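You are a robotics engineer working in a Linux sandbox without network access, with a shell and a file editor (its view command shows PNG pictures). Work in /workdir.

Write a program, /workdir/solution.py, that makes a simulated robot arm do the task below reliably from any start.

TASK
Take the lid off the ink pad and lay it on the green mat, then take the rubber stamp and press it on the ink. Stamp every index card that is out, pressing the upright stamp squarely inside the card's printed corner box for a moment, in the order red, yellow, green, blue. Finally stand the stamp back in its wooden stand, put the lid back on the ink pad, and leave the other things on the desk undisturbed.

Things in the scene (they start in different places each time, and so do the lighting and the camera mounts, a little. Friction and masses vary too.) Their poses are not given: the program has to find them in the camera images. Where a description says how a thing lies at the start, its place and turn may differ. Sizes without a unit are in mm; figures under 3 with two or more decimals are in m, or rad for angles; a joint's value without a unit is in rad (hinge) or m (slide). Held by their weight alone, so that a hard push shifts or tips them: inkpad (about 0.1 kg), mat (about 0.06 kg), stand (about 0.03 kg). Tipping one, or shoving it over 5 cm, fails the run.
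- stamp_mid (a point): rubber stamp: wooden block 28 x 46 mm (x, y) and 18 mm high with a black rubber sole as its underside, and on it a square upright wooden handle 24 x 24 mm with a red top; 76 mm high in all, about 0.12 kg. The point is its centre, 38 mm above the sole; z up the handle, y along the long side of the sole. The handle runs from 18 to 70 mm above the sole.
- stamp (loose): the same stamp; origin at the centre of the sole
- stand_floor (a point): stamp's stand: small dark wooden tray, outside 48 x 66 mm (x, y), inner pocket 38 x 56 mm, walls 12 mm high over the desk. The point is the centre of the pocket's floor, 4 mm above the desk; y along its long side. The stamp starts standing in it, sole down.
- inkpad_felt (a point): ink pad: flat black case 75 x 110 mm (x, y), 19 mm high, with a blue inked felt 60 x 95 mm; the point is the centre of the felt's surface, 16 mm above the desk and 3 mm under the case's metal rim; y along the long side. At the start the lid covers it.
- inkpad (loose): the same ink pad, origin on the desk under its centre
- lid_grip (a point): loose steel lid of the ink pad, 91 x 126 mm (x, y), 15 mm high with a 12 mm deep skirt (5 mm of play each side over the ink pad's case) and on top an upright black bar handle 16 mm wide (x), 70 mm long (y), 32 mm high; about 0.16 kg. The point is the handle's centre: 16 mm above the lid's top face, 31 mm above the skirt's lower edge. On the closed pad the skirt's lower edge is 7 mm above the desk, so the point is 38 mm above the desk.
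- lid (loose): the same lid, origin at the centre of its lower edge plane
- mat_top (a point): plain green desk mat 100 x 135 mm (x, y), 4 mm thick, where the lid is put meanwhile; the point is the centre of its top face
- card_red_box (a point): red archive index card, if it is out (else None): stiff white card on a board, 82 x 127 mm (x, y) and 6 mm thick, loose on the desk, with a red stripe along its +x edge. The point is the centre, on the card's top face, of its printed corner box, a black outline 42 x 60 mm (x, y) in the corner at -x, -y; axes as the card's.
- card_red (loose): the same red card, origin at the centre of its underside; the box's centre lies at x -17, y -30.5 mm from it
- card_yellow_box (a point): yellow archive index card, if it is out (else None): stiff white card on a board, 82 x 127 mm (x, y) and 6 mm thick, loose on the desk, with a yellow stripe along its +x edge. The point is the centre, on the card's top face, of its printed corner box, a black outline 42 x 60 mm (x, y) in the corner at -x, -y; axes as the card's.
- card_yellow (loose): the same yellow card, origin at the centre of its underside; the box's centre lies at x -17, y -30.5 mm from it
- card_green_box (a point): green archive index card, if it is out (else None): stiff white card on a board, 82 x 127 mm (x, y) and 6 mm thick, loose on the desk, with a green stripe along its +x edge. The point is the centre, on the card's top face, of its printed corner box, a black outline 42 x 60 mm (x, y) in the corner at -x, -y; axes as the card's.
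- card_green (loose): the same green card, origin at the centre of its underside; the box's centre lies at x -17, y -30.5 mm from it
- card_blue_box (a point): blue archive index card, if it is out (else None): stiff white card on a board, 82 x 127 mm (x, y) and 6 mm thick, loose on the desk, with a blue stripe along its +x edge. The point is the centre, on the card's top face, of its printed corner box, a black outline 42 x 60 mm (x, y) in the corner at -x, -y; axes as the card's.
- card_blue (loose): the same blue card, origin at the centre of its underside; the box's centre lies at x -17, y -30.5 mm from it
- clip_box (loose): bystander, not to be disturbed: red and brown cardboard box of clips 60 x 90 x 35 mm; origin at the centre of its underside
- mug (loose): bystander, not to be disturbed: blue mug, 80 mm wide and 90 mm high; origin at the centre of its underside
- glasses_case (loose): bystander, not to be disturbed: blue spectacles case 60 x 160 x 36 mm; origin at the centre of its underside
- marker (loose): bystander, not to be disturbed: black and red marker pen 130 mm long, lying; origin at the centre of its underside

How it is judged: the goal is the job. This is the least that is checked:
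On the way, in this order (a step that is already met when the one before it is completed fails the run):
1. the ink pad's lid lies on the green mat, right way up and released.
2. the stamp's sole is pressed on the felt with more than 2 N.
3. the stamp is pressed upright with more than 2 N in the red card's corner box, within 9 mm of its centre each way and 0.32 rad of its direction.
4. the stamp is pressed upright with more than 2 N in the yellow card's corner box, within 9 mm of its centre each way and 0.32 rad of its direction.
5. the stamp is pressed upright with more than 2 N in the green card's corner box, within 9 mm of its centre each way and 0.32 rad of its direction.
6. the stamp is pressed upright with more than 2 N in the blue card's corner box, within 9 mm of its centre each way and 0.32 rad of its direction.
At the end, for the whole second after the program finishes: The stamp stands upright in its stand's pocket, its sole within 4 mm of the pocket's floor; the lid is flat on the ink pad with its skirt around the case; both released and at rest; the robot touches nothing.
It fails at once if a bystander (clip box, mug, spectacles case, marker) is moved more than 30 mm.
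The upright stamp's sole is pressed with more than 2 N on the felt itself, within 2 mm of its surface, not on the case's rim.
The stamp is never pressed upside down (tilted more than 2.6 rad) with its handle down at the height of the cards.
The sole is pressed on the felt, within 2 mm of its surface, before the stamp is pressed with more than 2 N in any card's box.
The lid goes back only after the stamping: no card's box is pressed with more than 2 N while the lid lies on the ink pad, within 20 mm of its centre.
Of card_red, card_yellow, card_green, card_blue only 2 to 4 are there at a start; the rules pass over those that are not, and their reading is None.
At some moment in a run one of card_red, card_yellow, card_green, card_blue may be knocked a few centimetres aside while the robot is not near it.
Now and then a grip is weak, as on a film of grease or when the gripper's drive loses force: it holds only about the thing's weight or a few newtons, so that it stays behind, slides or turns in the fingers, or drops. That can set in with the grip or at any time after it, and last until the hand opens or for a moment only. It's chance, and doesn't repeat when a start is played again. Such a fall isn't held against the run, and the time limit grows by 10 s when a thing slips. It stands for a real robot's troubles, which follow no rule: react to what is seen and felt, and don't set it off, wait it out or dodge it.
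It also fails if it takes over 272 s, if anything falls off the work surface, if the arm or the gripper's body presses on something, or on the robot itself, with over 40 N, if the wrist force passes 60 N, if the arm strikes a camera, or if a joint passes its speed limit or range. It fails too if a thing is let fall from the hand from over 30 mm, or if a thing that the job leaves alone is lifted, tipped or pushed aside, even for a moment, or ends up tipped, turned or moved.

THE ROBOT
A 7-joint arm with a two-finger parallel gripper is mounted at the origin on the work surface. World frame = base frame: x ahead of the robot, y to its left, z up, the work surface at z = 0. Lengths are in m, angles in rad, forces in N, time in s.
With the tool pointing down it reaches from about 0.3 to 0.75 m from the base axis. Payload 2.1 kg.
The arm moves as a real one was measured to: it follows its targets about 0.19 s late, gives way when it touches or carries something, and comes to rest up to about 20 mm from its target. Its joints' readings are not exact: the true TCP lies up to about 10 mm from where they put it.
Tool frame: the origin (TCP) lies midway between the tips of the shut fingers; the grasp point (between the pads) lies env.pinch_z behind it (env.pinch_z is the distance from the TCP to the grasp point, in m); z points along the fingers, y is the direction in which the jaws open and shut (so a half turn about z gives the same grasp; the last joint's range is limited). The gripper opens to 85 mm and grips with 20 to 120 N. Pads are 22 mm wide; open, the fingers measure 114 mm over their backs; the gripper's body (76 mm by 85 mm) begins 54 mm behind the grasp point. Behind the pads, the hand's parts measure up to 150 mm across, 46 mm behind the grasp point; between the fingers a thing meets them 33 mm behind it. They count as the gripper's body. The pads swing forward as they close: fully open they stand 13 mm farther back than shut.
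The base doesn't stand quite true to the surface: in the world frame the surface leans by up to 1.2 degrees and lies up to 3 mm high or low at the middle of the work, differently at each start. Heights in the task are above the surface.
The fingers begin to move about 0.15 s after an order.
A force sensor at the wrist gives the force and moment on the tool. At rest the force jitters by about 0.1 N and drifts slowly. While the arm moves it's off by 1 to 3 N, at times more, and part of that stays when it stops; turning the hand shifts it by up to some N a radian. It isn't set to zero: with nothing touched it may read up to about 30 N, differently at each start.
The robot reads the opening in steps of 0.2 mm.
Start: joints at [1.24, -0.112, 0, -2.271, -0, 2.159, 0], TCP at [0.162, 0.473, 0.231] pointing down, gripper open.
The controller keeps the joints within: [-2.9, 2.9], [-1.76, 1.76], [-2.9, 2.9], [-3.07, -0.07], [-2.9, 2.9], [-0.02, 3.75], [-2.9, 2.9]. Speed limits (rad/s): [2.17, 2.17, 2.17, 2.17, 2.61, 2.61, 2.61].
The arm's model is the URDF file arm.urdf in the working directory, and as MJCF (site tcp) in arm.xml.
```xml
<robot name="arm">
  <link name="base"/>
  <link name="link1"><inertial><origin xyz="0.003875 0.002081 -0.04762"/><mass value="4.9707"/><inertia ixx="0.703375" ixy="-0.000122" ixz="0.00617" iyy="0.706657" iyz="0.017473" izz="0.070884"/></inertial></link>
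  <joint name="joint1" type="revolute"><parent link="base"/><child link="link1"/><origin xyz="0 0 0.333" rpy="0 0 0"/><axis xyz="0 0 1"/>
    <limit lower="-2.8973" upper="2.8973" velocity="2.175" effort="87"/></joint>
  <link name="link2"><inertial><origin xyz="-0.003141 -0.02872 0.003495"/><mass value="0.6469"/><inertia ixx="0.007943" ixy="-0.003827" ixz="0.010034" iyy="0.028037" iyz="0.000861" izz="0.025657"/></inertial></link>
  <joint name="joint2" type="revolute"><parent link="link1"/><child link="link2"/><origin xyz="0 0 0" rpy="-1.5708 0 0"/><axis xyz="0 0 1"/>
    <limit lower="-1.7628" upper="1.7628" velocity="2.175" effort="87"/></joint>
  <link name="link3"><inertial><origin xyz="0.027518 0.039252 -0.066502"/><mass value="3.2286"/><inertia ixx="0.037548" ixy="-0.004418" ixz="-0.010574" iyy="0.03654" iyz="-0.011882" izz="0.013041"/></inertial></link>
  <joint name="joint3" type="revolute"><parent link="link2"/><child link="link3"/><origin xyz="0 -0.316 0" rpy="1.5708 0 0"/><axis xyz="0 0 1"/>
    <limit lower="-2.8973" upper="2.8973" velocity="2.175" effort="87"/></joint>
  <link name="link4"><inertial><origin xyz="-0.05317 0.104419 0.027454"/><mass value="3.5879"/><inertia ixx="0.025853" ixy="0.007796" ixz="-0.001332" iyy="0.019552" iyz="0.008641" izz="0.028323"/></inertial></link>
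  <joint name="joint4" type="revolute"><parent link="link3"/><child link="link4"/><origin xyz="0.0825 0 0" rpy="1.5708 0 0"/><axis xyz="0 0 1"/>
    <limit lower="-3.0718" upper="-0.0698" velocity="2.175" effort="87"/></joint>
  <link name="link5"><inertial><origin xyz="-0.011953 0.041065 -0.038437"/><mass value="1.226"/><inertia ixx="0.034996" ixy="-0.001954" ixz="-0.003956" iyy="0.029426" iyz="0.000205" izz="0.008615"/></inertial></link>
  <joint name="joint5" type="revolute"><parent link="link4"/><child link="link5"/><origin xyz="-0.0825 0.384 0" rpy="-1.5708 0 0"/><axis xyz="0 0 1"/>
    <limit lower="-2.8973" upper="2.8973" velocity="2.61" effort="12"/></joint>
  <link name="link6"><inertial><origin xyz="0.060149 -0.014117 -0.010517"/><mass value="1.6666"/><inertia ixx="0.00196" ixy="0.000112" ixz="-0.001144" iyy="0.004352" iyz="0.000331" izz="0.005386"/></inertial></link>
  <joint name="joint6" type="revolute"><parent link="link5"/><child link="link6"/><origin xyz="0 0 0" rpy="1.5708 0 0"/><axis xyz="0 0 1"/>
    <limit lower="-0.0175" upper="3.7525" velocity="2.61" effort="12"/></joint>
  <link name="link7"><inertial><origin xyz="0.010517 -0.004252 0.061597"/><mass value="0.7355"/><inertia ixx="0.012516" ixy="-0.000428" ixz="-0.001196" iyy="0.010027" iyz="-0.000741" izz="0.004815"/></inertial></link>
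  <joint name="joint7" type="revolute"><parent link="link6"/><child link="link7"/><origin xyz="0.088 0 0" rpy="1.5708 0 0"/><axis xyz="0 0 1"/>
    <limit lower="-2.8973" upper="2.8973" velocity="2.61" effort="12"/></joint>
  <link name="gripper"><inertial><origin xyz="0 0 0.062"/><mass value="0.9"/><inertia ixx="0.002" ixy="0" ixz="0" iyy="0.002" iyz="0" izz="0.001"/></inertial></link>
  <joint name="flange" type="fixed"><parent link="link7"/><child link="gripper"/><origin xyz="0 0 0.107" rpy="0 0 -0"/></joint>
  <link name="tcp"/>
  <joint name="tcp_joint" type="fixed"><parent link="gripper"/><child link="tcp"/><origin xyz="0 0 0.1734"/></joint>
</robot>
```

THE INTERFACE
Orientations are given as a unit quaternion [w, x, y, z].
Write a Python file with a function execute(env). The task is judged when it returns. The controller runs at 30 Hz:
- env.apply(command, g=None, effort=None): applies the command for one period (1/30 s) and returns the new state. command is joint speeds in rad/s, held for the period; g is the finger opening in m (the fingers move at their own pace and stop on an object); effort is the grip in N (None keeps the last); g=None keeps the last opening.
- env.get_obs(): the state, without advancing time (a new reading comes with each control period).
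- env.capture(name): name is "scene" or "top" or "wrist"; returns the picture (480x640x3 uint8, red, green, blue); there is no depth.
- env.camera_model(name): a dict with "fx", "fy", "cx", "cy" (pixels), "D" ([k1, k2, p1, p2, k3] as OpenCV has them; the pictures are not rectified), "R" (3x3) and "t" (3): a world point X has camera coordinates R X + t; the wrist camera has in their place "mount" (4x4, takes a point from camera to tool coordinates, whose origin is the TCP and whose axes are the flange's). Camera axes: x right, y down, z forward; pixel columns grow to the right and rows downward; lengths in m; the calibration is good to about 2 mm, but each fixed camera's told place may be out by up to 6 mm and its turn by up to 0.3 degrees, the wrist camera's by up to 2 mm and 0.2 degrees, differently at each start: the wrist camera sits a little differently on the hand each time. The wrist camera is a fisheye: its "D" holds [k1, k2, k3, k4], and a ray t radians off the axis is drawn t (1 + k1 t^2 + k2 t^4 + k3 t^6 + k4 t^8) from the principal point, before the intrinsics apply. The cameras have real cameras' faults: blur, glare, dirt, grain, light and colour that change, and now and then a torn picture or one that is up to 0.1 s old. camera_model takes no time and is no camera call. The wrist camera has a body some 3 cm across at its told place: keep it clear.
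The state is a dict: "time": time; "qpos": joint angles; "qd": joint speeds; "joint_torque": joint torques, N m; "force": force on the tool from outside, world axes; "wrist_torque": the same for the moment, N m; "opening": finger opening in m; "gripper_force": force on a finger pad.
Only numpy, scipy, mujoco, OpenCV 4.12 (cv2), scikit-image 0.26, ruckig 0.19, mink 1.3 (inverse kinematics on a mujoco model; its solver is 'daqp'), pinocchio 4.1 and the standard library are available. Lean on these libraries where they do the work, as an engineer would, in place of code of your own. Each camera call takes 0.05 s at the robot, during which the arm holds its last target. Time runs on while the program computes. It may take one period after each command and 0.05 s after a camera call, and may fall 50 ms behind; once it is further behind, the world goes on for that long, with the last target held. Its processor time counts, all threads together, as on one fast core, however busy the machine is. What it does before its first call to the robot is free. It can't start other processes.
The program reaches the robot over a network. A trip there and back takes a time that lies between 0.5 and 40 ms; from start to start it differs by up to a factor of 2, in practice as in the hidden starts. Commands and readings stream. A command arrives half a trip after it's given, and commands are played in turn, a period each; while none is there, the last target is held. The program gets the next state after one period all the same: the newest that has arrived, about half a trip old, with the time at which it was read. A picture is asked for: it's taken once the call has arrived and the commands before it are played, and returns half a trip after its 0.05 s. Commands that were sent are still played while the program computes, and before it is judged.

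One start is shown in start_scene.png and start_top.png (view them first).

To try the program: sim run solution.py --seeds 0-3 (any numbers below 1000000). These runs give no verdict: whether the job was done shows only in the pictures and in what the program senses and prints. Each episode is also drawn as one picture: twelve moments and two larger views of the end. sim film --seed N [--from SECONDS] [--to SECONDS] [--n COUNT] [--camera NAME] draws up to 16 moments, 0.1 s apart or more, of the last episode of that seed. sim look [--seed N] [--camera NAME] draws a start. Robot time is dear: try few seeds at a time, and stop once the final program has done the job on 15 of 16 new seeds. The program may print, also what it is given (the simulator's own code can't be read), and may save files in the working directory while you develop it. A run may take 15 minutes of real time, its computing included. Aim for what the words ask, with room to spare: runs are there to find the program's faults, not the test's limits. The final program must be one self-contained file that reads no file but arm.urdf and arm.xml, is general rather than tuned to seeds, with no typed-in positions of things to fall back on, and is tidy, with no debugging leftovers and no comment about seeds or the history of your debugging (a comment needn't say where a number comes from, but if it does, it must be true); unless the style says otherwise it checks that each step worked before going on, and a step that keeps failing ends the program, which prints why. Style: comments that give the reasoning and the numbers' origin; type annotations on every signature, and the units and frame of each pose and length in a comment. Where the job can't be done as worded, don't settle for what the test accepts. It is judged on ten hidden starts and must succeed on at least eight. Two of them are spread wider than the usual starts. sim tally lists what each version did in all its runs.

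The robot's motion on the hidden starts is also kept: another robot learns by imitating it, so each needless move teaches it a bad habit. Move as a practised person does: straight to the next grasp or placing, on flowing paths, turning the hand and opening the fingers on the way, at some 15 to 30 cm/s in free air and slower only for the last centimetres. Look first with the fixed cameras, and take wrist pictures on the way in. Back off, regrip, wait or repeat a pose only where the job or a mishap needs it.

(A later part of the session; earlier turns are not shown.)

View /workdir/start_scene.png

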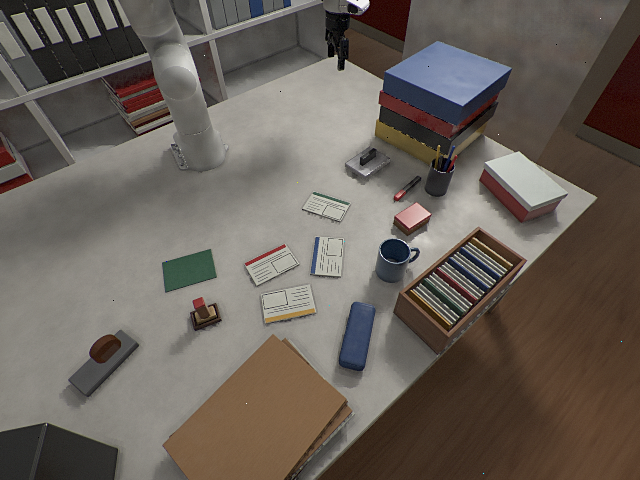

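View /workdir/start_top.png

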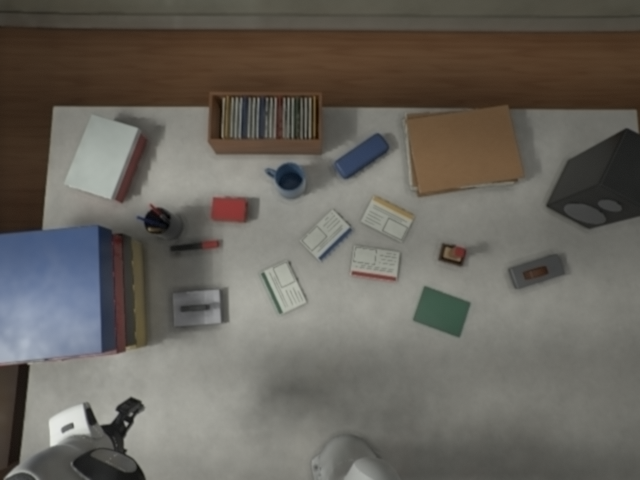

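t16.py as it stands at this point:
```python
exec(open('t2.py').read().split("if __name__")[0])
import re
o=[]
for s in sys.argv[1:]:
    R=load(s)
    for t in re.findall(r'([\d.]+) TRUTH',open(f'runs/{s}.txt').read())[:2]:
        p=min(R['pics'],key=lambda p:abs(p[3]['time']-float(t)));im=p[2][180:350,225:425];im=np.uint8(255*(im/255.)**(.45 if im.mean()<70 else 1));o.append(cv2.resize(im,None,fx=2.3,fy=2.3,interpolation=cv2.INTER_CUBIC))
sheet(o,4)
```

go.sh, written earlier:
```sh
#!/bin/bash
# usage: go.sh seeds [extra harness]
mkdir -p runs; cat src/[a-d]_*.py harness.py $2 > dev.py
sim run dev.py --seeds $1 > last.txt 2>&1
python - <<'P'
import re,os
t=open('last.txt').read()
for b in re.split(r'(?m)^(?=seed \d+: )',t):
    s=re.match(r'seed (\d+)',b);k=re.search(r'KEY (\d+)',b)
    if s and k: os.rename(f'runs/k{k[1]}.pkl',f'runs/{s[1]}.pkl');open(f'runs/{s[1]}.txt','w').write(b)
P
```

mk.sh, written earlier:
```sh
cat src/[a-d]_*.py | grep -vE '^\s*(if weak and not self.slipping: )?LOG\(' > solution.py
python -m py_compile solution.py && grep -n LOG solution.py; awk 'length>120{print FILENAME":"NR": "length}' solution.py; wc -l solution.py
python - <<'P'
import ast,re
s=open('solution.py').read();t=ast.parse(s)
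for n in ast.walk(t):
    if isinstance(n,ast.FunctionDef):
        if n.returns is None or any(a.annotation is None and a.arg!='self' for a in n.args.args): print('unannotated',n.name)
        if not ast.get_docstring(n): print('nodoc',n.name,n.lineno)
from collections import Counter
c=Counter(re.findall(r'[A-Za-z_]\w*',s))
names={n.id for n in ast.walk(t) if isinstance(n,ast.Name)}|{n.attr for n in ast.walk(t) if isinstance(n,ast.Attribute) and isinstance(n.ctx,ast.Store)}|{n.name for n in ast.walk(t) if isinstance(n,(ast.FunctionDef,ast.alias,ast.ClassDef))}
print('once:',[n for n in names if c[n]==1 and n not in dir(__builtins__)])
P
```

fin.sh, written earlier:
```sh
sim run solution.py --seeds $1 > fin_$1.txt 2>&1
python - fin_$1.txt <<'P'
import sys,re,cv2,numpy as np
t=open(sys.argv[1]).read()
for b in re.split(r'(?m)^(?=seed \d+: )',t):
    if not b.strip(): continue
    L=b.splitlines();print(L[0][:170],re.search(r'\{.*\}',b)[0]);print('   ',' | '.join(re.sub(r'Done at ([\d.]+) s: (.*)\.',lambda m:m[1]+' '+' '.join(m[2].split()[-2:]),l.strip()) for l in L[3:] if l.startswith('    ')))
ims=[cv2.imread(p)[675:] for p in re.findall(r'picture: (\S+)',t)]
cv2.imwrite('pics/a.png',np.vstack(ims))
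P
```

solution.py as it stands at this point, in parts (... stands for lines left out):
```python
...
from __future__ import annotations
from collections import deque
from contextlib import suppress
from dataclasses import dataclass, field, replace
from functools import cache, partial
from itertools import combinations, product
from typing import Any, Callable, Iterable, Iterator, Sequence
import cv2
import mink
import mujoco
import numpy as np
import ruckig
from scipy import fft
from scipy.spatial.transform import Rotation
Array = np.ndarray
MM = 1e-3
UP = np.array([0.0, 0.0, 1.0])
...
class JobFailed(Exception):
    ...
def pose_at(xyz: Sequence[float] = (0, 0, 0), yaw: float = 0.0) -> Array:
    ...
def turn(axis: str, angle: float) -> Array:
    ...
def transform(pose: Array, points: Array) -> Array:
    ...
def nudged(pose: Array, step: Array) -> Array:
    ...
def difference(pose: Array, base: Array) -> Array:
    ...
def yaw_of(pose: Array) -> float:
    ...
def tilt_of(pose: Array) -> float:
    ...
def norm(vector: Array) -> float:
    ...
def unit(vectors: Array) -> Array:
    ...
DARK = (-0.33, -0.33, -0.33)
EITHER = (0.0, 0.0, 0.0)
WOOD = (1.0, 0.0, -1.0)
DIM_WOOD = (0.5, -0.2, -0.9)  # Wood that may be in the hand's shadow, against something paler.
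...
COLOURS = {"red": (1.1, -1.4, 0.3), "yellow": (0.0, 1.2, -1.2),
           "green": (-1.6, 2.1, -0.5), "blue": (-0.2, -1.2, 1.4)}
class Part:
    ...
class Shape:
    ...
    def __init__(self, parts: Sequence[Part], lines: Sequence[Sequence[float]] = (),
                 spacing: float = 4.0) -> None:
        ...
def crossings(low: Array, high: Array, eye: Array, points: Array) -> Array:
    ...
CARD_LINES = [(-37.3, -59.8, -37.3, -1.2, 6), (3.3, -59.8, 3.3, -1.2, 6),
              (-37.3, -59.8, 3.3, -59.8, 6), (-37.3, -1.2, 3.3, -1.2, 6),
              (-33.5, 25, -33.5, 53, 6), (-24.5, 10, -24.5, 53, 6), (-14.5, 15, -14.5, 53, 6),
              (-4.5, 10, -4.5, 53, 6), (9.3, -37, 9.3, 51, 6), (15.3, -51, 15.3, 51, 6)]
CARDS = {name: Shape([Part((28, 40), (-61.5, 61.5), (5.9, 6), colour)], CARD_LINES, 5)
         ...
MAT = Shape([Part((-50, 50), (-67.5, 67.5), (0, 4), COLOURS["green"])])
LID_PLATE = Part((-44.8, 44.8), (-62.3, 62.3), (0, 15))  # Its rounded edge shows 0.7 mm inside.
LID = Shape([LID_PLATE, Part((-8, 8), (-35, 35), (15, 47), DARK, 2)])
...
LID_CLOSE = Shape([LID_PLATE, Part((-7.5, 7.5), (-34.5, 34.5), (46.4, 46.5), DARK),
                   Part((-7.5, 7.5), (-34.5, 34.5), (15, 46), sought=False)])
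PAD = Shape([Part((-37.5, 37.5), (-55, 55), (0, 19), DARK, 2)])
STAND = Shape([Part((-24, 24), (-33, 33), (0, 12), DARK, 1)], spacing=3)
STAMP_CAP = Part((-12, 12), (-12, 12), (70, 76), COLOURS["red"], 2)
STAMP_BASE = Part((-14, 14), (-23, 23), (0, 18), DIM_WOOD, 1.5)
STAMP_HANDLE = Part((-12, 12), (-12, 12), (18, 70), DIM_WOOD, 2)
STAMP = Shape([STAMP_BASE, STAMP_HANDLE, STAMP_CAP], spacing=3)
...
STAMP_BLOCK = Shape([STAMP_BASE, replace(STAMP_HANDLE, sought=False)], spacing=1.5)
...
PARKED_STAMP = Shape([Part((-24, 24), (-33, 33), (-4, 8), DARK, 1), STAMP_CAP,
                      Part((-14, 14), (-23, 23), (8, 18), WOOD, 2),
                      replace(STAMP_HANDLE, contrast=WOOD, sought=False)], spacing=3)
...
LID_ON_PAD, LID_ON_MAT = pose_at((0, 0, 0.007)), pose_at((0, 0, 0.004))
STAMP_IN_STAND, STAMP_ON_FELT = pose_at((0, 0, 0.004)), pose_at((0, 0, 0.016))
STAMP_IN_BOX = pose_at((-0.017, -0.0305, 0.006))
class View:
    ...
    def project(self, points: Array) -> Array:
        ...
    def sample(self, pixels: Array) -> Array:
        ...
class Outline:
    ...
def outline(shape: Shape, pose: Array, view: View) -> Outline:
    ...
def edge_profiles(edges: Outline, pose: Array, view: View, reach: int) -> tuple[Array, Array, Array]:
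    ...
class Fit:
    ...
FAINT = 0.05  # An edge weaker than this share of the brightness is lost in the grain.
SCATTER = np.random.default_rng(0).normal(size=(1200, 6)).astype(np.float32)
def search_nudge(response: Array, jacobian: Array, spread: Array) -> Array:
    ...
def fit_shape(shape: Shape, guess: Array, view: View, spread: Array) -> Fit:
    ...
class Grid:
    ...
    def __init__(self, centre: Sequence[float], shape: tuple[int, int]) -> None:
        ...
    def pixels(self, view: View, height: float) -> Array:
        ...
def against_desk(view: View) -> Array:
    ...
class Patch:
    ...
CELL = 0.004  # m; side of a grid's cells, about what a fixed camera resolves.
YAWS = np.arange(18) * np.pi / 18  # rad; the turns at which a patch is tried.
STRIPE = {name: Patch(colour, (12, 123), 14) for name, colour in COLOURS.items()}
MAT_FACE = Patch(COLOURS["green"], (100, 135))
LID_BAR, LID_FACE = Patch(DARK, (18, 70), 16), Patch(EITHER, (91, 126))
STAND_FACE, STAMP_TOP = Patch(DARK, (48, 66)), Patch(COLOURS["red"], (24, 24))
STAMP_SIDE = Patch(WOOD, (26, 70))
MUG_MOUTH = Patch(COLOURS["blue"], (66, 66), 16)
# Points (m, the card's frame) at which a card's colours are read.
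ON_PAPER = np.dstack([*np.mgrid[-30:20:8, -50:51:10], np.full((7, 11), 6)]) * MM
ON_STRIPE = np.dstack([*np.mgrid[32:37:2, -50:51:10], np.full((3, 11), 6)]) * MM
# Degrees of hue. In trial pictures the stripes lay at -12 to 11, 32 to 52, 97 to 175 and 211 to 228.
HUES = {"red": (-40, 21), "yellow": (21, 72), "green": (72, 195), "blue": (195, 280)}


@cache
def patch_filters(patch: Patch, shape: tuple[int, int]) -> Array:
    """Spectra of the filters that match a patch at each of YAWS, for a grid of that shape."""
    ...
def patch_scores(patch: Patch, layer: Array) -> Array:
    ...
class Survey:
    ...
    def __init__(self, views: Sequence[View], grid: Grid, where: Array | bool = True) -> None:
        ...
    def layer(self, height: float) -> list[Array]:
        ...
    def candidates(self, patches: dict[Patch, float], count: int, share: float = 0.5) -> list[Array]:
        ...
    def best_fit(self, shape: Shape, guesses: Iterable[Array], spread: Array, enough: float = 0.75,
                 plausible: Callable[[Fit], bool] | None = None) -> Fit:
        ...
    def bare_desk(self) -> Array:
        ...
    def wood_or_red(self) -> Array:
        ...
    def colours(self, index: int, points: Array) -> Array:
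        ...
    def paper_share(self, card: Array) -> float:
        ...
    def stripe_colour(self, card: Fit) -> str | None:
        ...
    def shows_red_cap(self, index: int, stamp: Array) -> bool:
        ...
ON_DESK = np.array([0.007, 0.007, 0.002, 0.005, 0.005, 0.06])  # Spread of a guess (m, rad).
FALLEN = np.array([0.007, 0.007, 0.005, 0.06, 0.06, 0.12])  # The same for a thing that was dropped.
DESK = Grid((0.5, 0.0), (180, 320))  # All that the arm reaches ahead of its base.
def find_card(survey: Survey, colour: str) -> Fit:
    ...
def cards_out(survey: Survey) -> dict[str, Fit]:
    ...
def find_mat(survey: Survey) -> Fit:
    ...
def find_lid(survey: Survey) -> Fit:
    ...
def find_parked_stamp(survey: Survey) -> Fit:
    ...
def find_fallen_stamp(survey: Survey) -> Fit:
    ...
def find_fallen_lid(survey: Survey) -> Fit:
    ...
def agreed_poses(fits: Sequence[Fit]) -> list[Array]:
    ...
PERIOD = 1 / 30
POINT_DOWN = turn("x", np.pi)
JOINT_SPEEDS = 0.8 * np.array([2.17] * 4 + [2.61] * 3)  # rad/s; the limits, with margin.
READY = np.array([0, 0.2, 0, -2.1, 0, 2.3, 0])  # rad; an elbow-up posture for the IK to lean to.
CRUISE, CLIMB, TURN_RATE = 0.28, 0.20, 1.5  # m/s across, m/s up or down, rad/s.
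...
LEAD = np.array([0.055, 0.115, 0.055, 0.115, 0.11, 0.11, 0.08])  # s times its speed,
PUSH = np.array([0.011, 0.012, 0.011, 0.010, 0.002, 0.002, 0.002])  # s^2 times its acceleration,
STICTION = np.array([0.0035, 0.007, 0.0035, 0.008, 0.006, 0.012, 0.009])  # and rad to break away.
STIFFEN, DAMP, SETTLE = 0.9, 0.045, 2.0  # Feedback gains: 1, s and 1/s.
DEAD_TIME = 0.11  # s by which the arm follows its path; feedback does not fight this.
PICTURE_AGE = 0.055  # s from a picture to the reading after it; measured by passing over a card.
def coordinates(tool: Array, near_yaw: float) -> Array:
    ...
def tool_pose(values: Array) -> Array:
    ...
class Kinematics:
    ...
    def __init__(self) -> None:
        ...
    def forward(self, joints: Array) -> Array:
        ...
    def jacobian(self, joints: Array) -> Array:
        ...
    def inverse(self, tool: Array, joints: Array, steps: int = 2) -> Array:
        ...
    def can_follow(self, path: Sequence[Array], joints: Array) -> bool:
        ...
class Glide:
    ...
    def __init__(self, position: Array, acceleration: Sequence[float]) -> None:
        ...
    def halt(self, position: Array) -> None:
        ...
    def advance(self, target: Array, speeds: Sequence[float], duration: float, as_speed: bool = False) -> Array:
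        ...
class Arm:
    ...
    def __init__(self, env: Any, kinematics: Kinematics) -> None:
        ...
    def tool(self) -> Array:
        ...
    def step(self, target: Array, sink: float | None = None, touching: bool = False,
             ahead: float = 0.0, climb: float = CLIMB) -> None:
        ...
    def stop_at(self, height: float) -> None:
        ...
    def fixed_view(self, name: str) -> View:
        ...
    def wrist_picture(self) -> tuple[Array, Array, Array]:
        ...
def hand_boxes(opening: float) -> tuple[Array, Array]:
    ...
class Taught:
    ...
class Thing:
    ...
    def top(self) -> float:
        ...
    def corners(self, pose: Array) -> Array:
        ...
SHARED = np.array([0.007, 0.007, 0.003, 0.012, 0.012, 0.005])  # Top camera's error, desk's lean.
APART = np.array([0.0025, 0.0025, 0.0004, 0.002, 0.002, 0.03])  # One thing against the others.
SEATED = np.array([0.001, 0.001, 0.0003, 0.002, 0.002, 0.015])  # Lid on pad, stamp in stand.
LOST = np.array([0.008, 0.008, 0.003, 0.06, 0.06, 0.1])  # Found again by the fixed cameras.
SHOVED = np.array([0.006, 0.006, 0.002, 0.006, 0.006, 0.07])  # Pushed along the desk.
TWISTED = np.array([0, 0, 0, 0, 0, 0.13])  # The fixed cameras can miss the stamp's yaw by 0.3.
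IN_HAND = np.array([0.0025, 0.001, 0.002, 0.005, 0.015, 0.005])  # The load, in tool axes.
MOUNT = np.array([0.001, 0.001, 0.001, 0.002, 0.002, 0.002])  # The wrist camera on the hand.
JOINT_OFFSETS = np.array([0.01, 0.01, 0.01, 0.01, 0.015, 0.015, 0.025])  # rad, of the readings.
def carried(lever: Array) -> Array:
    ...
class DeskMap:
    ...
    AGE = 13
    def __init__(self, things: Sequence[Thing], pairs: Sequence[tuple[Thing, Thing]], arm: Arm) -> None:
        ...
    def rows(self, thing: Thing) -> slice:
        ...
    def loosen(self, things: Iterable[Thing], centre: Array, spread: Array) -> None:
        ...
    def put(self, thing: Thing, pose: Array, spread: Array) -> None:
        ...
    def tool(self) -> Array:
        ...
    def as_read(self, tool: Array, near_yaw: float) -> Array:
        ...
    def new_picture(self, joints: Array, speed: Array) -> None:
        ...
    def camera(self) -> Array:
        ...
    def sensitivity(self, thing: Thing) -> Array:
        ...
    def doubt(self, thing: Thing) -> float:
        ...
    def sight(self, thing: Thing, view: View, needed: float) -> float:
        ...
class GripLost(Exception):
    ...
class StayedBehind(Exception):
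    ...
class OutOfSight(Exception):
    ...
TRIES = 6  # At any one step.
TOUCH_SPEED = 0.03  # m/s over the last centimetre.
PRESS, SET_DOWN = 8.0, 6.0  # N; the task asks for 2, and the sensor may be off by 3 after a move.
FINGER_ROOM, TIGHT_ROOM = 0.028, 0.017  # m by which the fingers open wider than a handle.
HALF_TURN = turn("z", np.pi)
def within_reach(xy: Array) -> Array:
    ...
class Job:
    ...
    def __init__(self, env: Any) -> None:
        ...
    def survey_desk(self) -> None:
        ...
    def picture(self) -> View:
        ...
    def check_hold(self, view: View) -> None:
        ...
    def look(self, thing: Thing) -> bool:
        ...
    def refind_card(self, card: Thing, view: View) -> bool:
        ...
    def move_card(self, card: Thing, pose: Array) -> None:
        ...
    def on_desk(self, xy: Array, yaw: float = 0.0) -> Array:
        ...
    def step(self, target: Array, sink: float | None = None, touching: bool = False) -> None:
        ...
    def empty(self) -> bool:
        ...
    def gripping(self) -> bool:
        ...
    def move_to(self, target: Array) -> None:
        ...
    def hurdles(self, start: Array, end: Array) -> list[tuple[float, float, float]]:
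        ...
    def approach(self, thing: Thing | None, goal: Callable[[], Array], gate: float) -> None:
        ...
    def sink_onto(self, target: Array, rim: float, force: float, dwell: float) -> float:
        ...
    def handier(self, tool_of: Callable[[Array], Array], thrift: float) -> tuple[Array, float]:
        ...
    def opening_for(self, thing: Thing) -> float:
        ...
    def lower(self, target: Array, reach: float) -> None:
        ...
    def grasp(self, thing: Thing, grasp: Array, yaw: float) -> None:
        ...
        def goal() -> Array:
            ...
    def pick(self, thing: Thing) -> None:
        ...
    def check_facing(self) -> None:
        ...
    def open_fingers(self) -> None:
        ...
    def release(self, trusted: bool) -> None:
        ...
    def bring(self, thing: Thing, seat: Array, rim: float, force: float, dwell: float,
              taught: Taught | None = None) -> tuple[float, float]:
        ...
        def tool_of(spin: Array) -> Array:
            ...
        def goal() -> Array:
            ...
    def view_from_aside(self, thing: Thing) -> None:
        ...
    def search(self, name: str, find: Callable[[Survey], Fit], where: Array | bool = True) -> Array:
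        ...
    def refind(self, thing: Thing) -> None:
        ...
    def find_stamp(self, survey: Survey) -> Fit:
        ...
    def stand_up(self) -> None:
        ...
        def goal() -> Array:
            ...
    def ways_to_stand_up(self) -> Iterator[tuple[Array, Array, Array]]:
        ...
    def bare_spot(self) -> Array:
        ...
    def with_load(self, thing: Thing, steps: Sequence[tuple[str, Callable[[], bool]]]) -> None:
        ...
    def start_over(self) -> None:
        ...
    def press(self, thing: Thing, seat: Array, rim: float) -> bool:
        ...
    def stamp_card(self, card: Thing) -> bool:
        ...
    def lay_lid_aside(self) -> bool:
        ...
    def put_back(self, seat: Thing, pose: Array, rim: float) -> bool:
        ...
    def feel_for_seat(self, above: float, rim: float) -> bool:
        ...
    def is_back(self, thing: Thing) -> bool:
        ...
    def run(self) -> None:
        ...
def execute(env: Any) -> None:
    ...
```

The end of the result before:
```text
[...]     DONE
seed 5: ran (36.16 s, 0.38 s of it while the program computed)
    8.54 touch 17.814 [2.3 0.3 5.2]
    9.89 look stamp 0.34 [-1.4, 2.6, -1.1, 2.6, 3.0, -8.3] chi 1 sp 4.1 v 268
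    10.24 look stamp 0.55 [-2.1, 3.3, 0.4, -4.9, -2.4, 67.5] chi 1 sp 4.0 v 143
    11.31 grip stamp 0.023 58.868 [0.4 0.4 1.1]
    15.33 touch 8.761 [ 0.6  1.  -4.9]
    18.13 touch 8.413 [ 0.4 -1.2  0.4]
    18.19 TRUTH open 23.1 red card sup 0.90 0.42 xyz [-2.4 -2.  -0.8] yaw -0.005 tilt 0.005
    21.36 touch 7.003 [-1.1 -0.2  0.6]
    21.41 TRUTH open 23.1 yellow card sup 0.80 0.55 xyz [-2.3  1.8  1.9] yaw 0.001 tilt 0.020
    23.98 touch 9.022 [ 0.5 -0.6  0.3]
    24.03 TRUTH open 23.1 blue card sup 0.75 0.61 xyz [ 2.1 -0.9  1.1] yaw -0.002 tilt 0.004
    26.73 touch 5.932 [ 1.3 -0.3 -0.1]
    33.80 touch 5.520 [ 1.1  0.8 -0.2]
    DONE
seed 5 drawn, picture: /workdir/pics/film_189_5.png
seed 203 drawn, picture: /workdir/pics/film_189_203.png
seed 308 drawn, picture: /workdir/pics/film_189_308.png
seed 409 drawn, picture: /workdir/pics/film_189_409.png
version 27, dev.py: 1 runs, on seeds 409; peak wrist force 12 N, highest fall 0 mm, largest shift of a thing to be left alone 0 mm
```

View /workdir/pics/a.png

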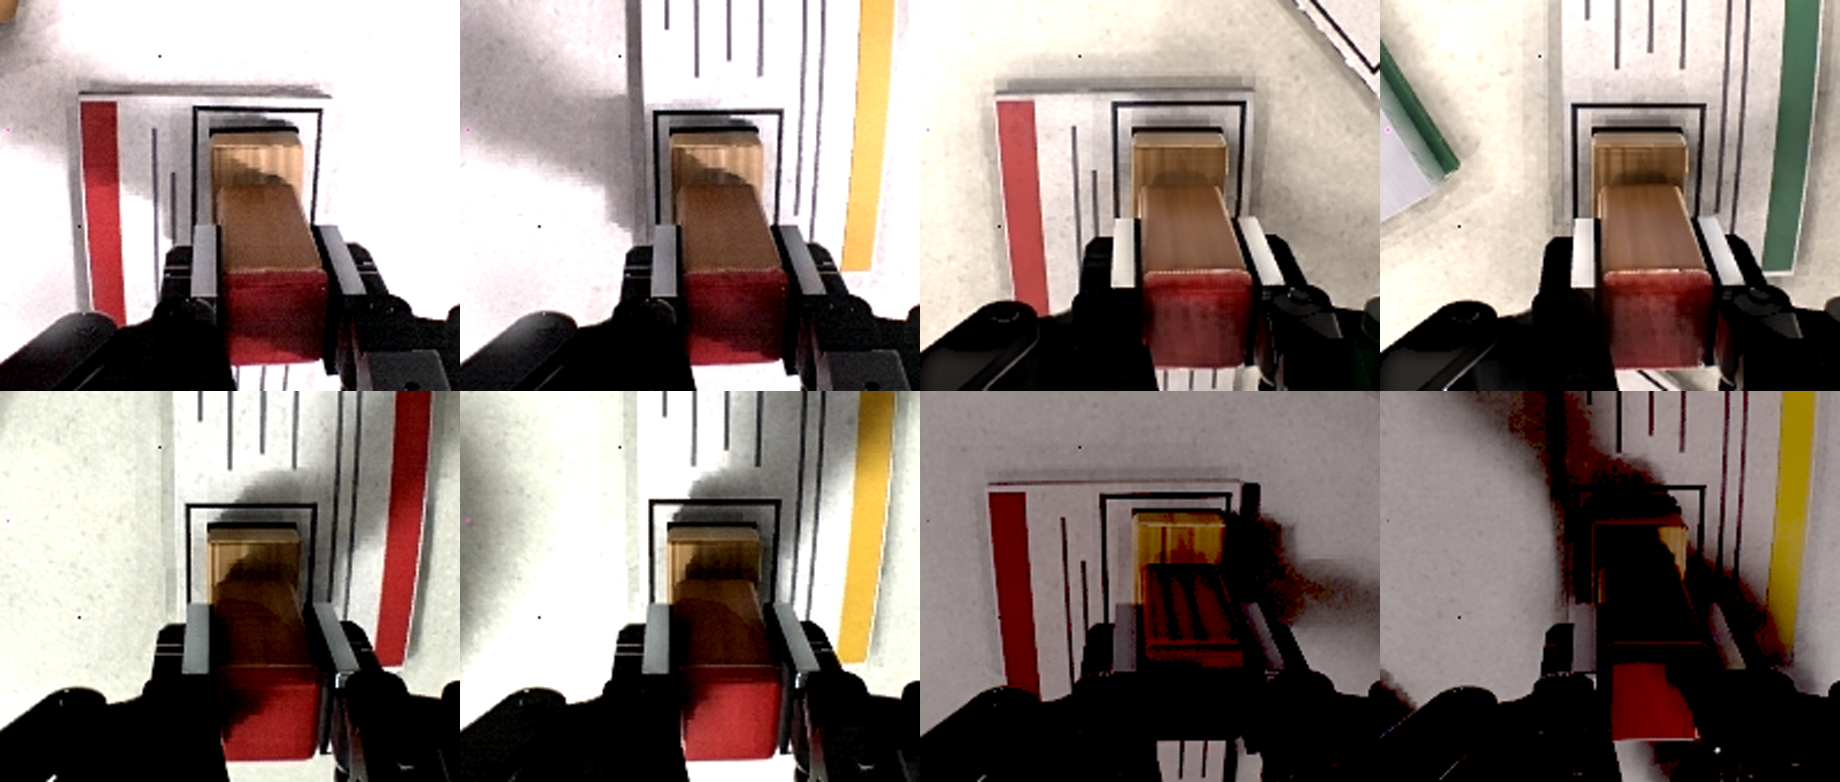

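```bash
cd /workdir && export OMP_NUM_THREADS=1; echo 'TWISTED=TWISTED*0' > x_t.py; ./go.sh 409 x_t.py; grep -E 'TRUTH|grip stamp|Could|Stop|Trace|DONE|touch' last.txt | sed -E 's/([0-9]\.[0-9]{3})[0-9]+/\1/g' | cut -c1-130; python t16.py 409; sh mk.sh; sed -n '/^def pose_at/,/^def turn/p;/^STAMP_BLOCK/,+1p' solution.py | head -20; grep -nE 'seed|debug|TODO|print' solution.py
```

View /workdir/pics/a.png

```text
    8.02 touch 7.174 [ 0.4 -0.6  8.5]
    12.78 grip stamp 0.027 59.115 [0.5 1.1 1.8]
    15.48 touch 10.036 [-0.1 -1.3 -0.2]
    18.88 touch 9.259 [-0.5  1.6  2.8]
    18.94 TRUTH open 27.0 red card sup 1.00 0.70 xyz [-2.8 -0.1  1.9] yaw 0.081 tilt 0.006
    21.18 touch 8.752 [-0.6  1.1  0.3]
    21.23 TRUTH open 27.0 yellow card sup 1.00 0.76 xyz [0.9 0.6 0. ] yaw 0.074 tilt 0.011
    23.90 touch 7.133 [-0.9  0.8 -0.1]
    23.95 TRUTH open 27.0 blue card sup 1.00 0.59 xyz [ 0.5 -0.7 -0.5] yaw 0.082 tilt 0.007
    27.45 touch 5.250 [ 1.5  0.6 -0.1]
    36.38 touch 8.752 [0.9 0.5 0. ]
    DONE
1657 solution.py
once: ['target_velocity', 'numpy', 'synchronization', 'control_interface', 'max_jerk', 'annotations', 'target_position', 'execute', 'max_velocity', 'max_acceleration']
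def pose_at(xyz: Sequence[float] = (0, 0, 0), yaw: float = 0.0) -> Array:
    """Pose at xyz (m), turned by yaw (rad) about z, in the frame xyz is given in."""
    c, s = np.cos(yaw), np.sin(yaw)
    return np.array([[c, -s, 0, xyz[0]], [s, c, 0, xyz[1]], [0, 0, 1, xyz[2]], [0, 0, 0, 1.0]])


def turn(axis: str, angle: float) -> Array:
STAMP_BLOCK = Shape([STAMP_BASE, replace(STAMP_HANDLE, sought=False)], spacing=1.5)
# The stamp with the stand around it, in the stamp's frame: its sole is 4 mm above the desk.
119:    """A thing as boxes and printed lines, with sample points (m, own frame) along their edges."""
149:        self.part = table[:, 12].astype(int)  # -1 marks a printed line.
238:    part: Array  # Index of the part; -1 for a printed line.
1536:                        print(f"Done at {self.arm.obs['time']:.1f} s: {name}.")
1538:                    print(f"Could not {name} at {self.arm.obs['time']:.1f} s; trying again.")
1540:                    print(f"The grip on the {thing.name} is weak at {self.arm.obs['time']:.1f} s; gripping anew.")
1543:                    print(f"Lost the {thing.name} at {self.arm.obs['time']:.1f} s; looking for it.")
1653:    """Do the job, or print why it could not be done."""
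1657:        print(f"Stopped: {reason}.")
```

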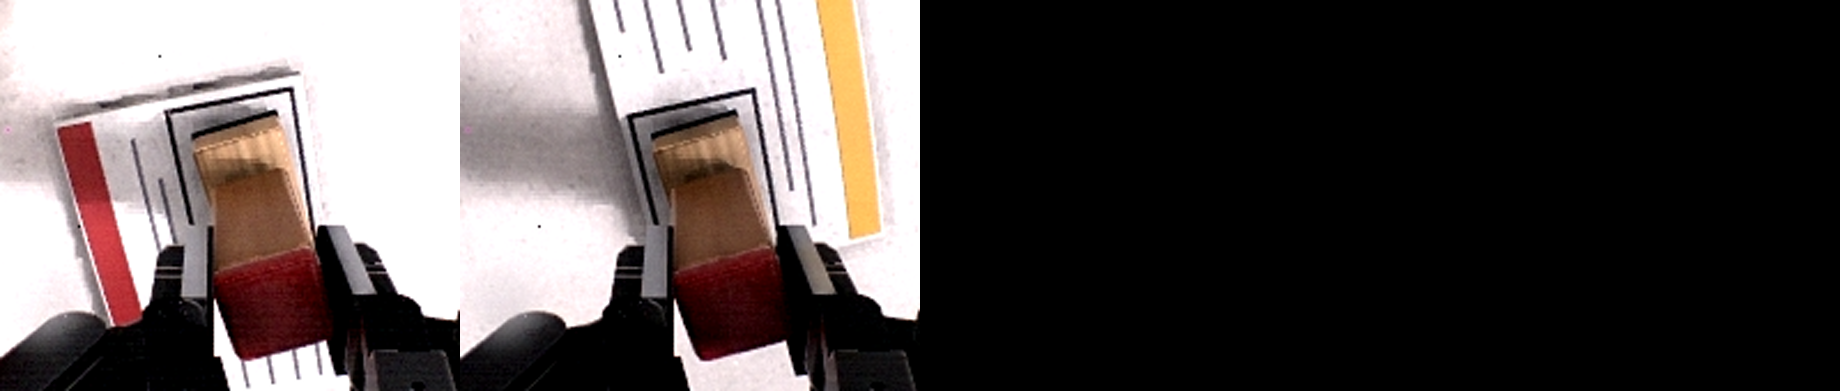

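```bash
cd /workdir && export OMP_NUM_THREADS=1; sed -i 's/-12 to 11, 32 to 52/-12 to 11, 35 to 52/' src/b_vision.py; sh mk.sh; md5sum solution.py; sh fin.sh 500-503; cp pics/a.png pics/f1.png; sh fin.sh 504-507; cp pics/a.png pics/f2.png; sim tally | tail -1
```

```text
1657 solution.py
once: ['execute', 'max_acceleration', 'synchronization', 'control_interface', 'numpy', 'target_velocity', 'target_position', 'annotations', 'max_velocity', 'max_jerk']
8e9443d5ae5f97a7f2ffd2bf7abacb57  solution.py
seed 500: ran (32.86 s, 0.38 s of it while the program computed) {'wrist_N': 9.56, 'joint_speed': 0.56}
    6.4 the mat | 15.3 the stamp | 17.8 red card | 20.1 yellow card | 23.5 its stand | 30.9 ink pad
seed 501: ran (36.8 s, 0.42 s of it while the program computed) {'wrist_N': 11.96, 'joint_speed': 0.66}
    8.8 the mat | 15.0 the stamp | 18.1 yellow card | 20.8 green card | 23.8 blue card | 26.9 its stand | 34.8 ink pad
seed 502: ran (39.85 s, 0.43 s of it while the program computed) {'wrist_N': 11.69, 'joint_speed': 0.63}
    8.7 the mat | 15.9 the stamp | 19.1 red card | 21.9 yellow card | 25.1 green card | 27.8 blue card | 31.2 its stand | 37.9 ink pad
seed 503: ran (40.95 s, 0.47 s of it while the program computed) {'wrist_N': 9.07, 'joint_speed': 0.7}
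    9.5 the mat | 16.7 the stamp | 19.9 red card | 22.8 yellow card | 26.0 blue card | 29.8 its stand | 39.0 ink pad
seed 504: ran (38.58 s, 0.49 s of it while the program computed) {'wrist_N': 10.35, 'joint_speed': 0.68}
    9.8 the mat | 17.7 the stamp | 20.3 red card | 23.3 yellow card | 25.9 green card | 29.1 its stand | 36.6 ink pad
seed 505: ran (36.1 s, 0.46 s of it while the program computed) {'wrist_N': 9.53, 'joint_speed': 0.59}
    9.6 the mat | The grip on the stamp is weak at 13.7 s; gripping anew. | 17.1 the stamp | 20.0 green card | 22.5 blue card | 25.4 its stand | 34.1 ink pad
seed 506: ran (41.31 s, 0.68 s of it while the program computed) {'wrist_N': 10.33, 'joint_speed': 0.45}
    7.9 the mat | 15.9 the stamp | 19.6 red card | 22.1 yellow card | 24.6 green card | 27.4 blue card | 31.8 its stand | The grip on the lid is weak at 35.7 s; gripping anew. | 39.3 ink pad
seed 507: ran (34.38 s, 0.41 s of it while the program computed) {'wrist_N': 15.22, 'joint_speed': 0.61}
    5.6 the mat | 13.9 the stamp | 17.0 yellow card | Could not stamp the green card at 20.8 s; trying again. | 22.9 green card | 25.9 its stand | 32.4 ink pad
version 30, solution.py as it stands: 8 runs, on seeds 500-507; peak wrist force 15 N, highest fall 2 mm, largest shift of a thing to be left alone 0 mm
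```

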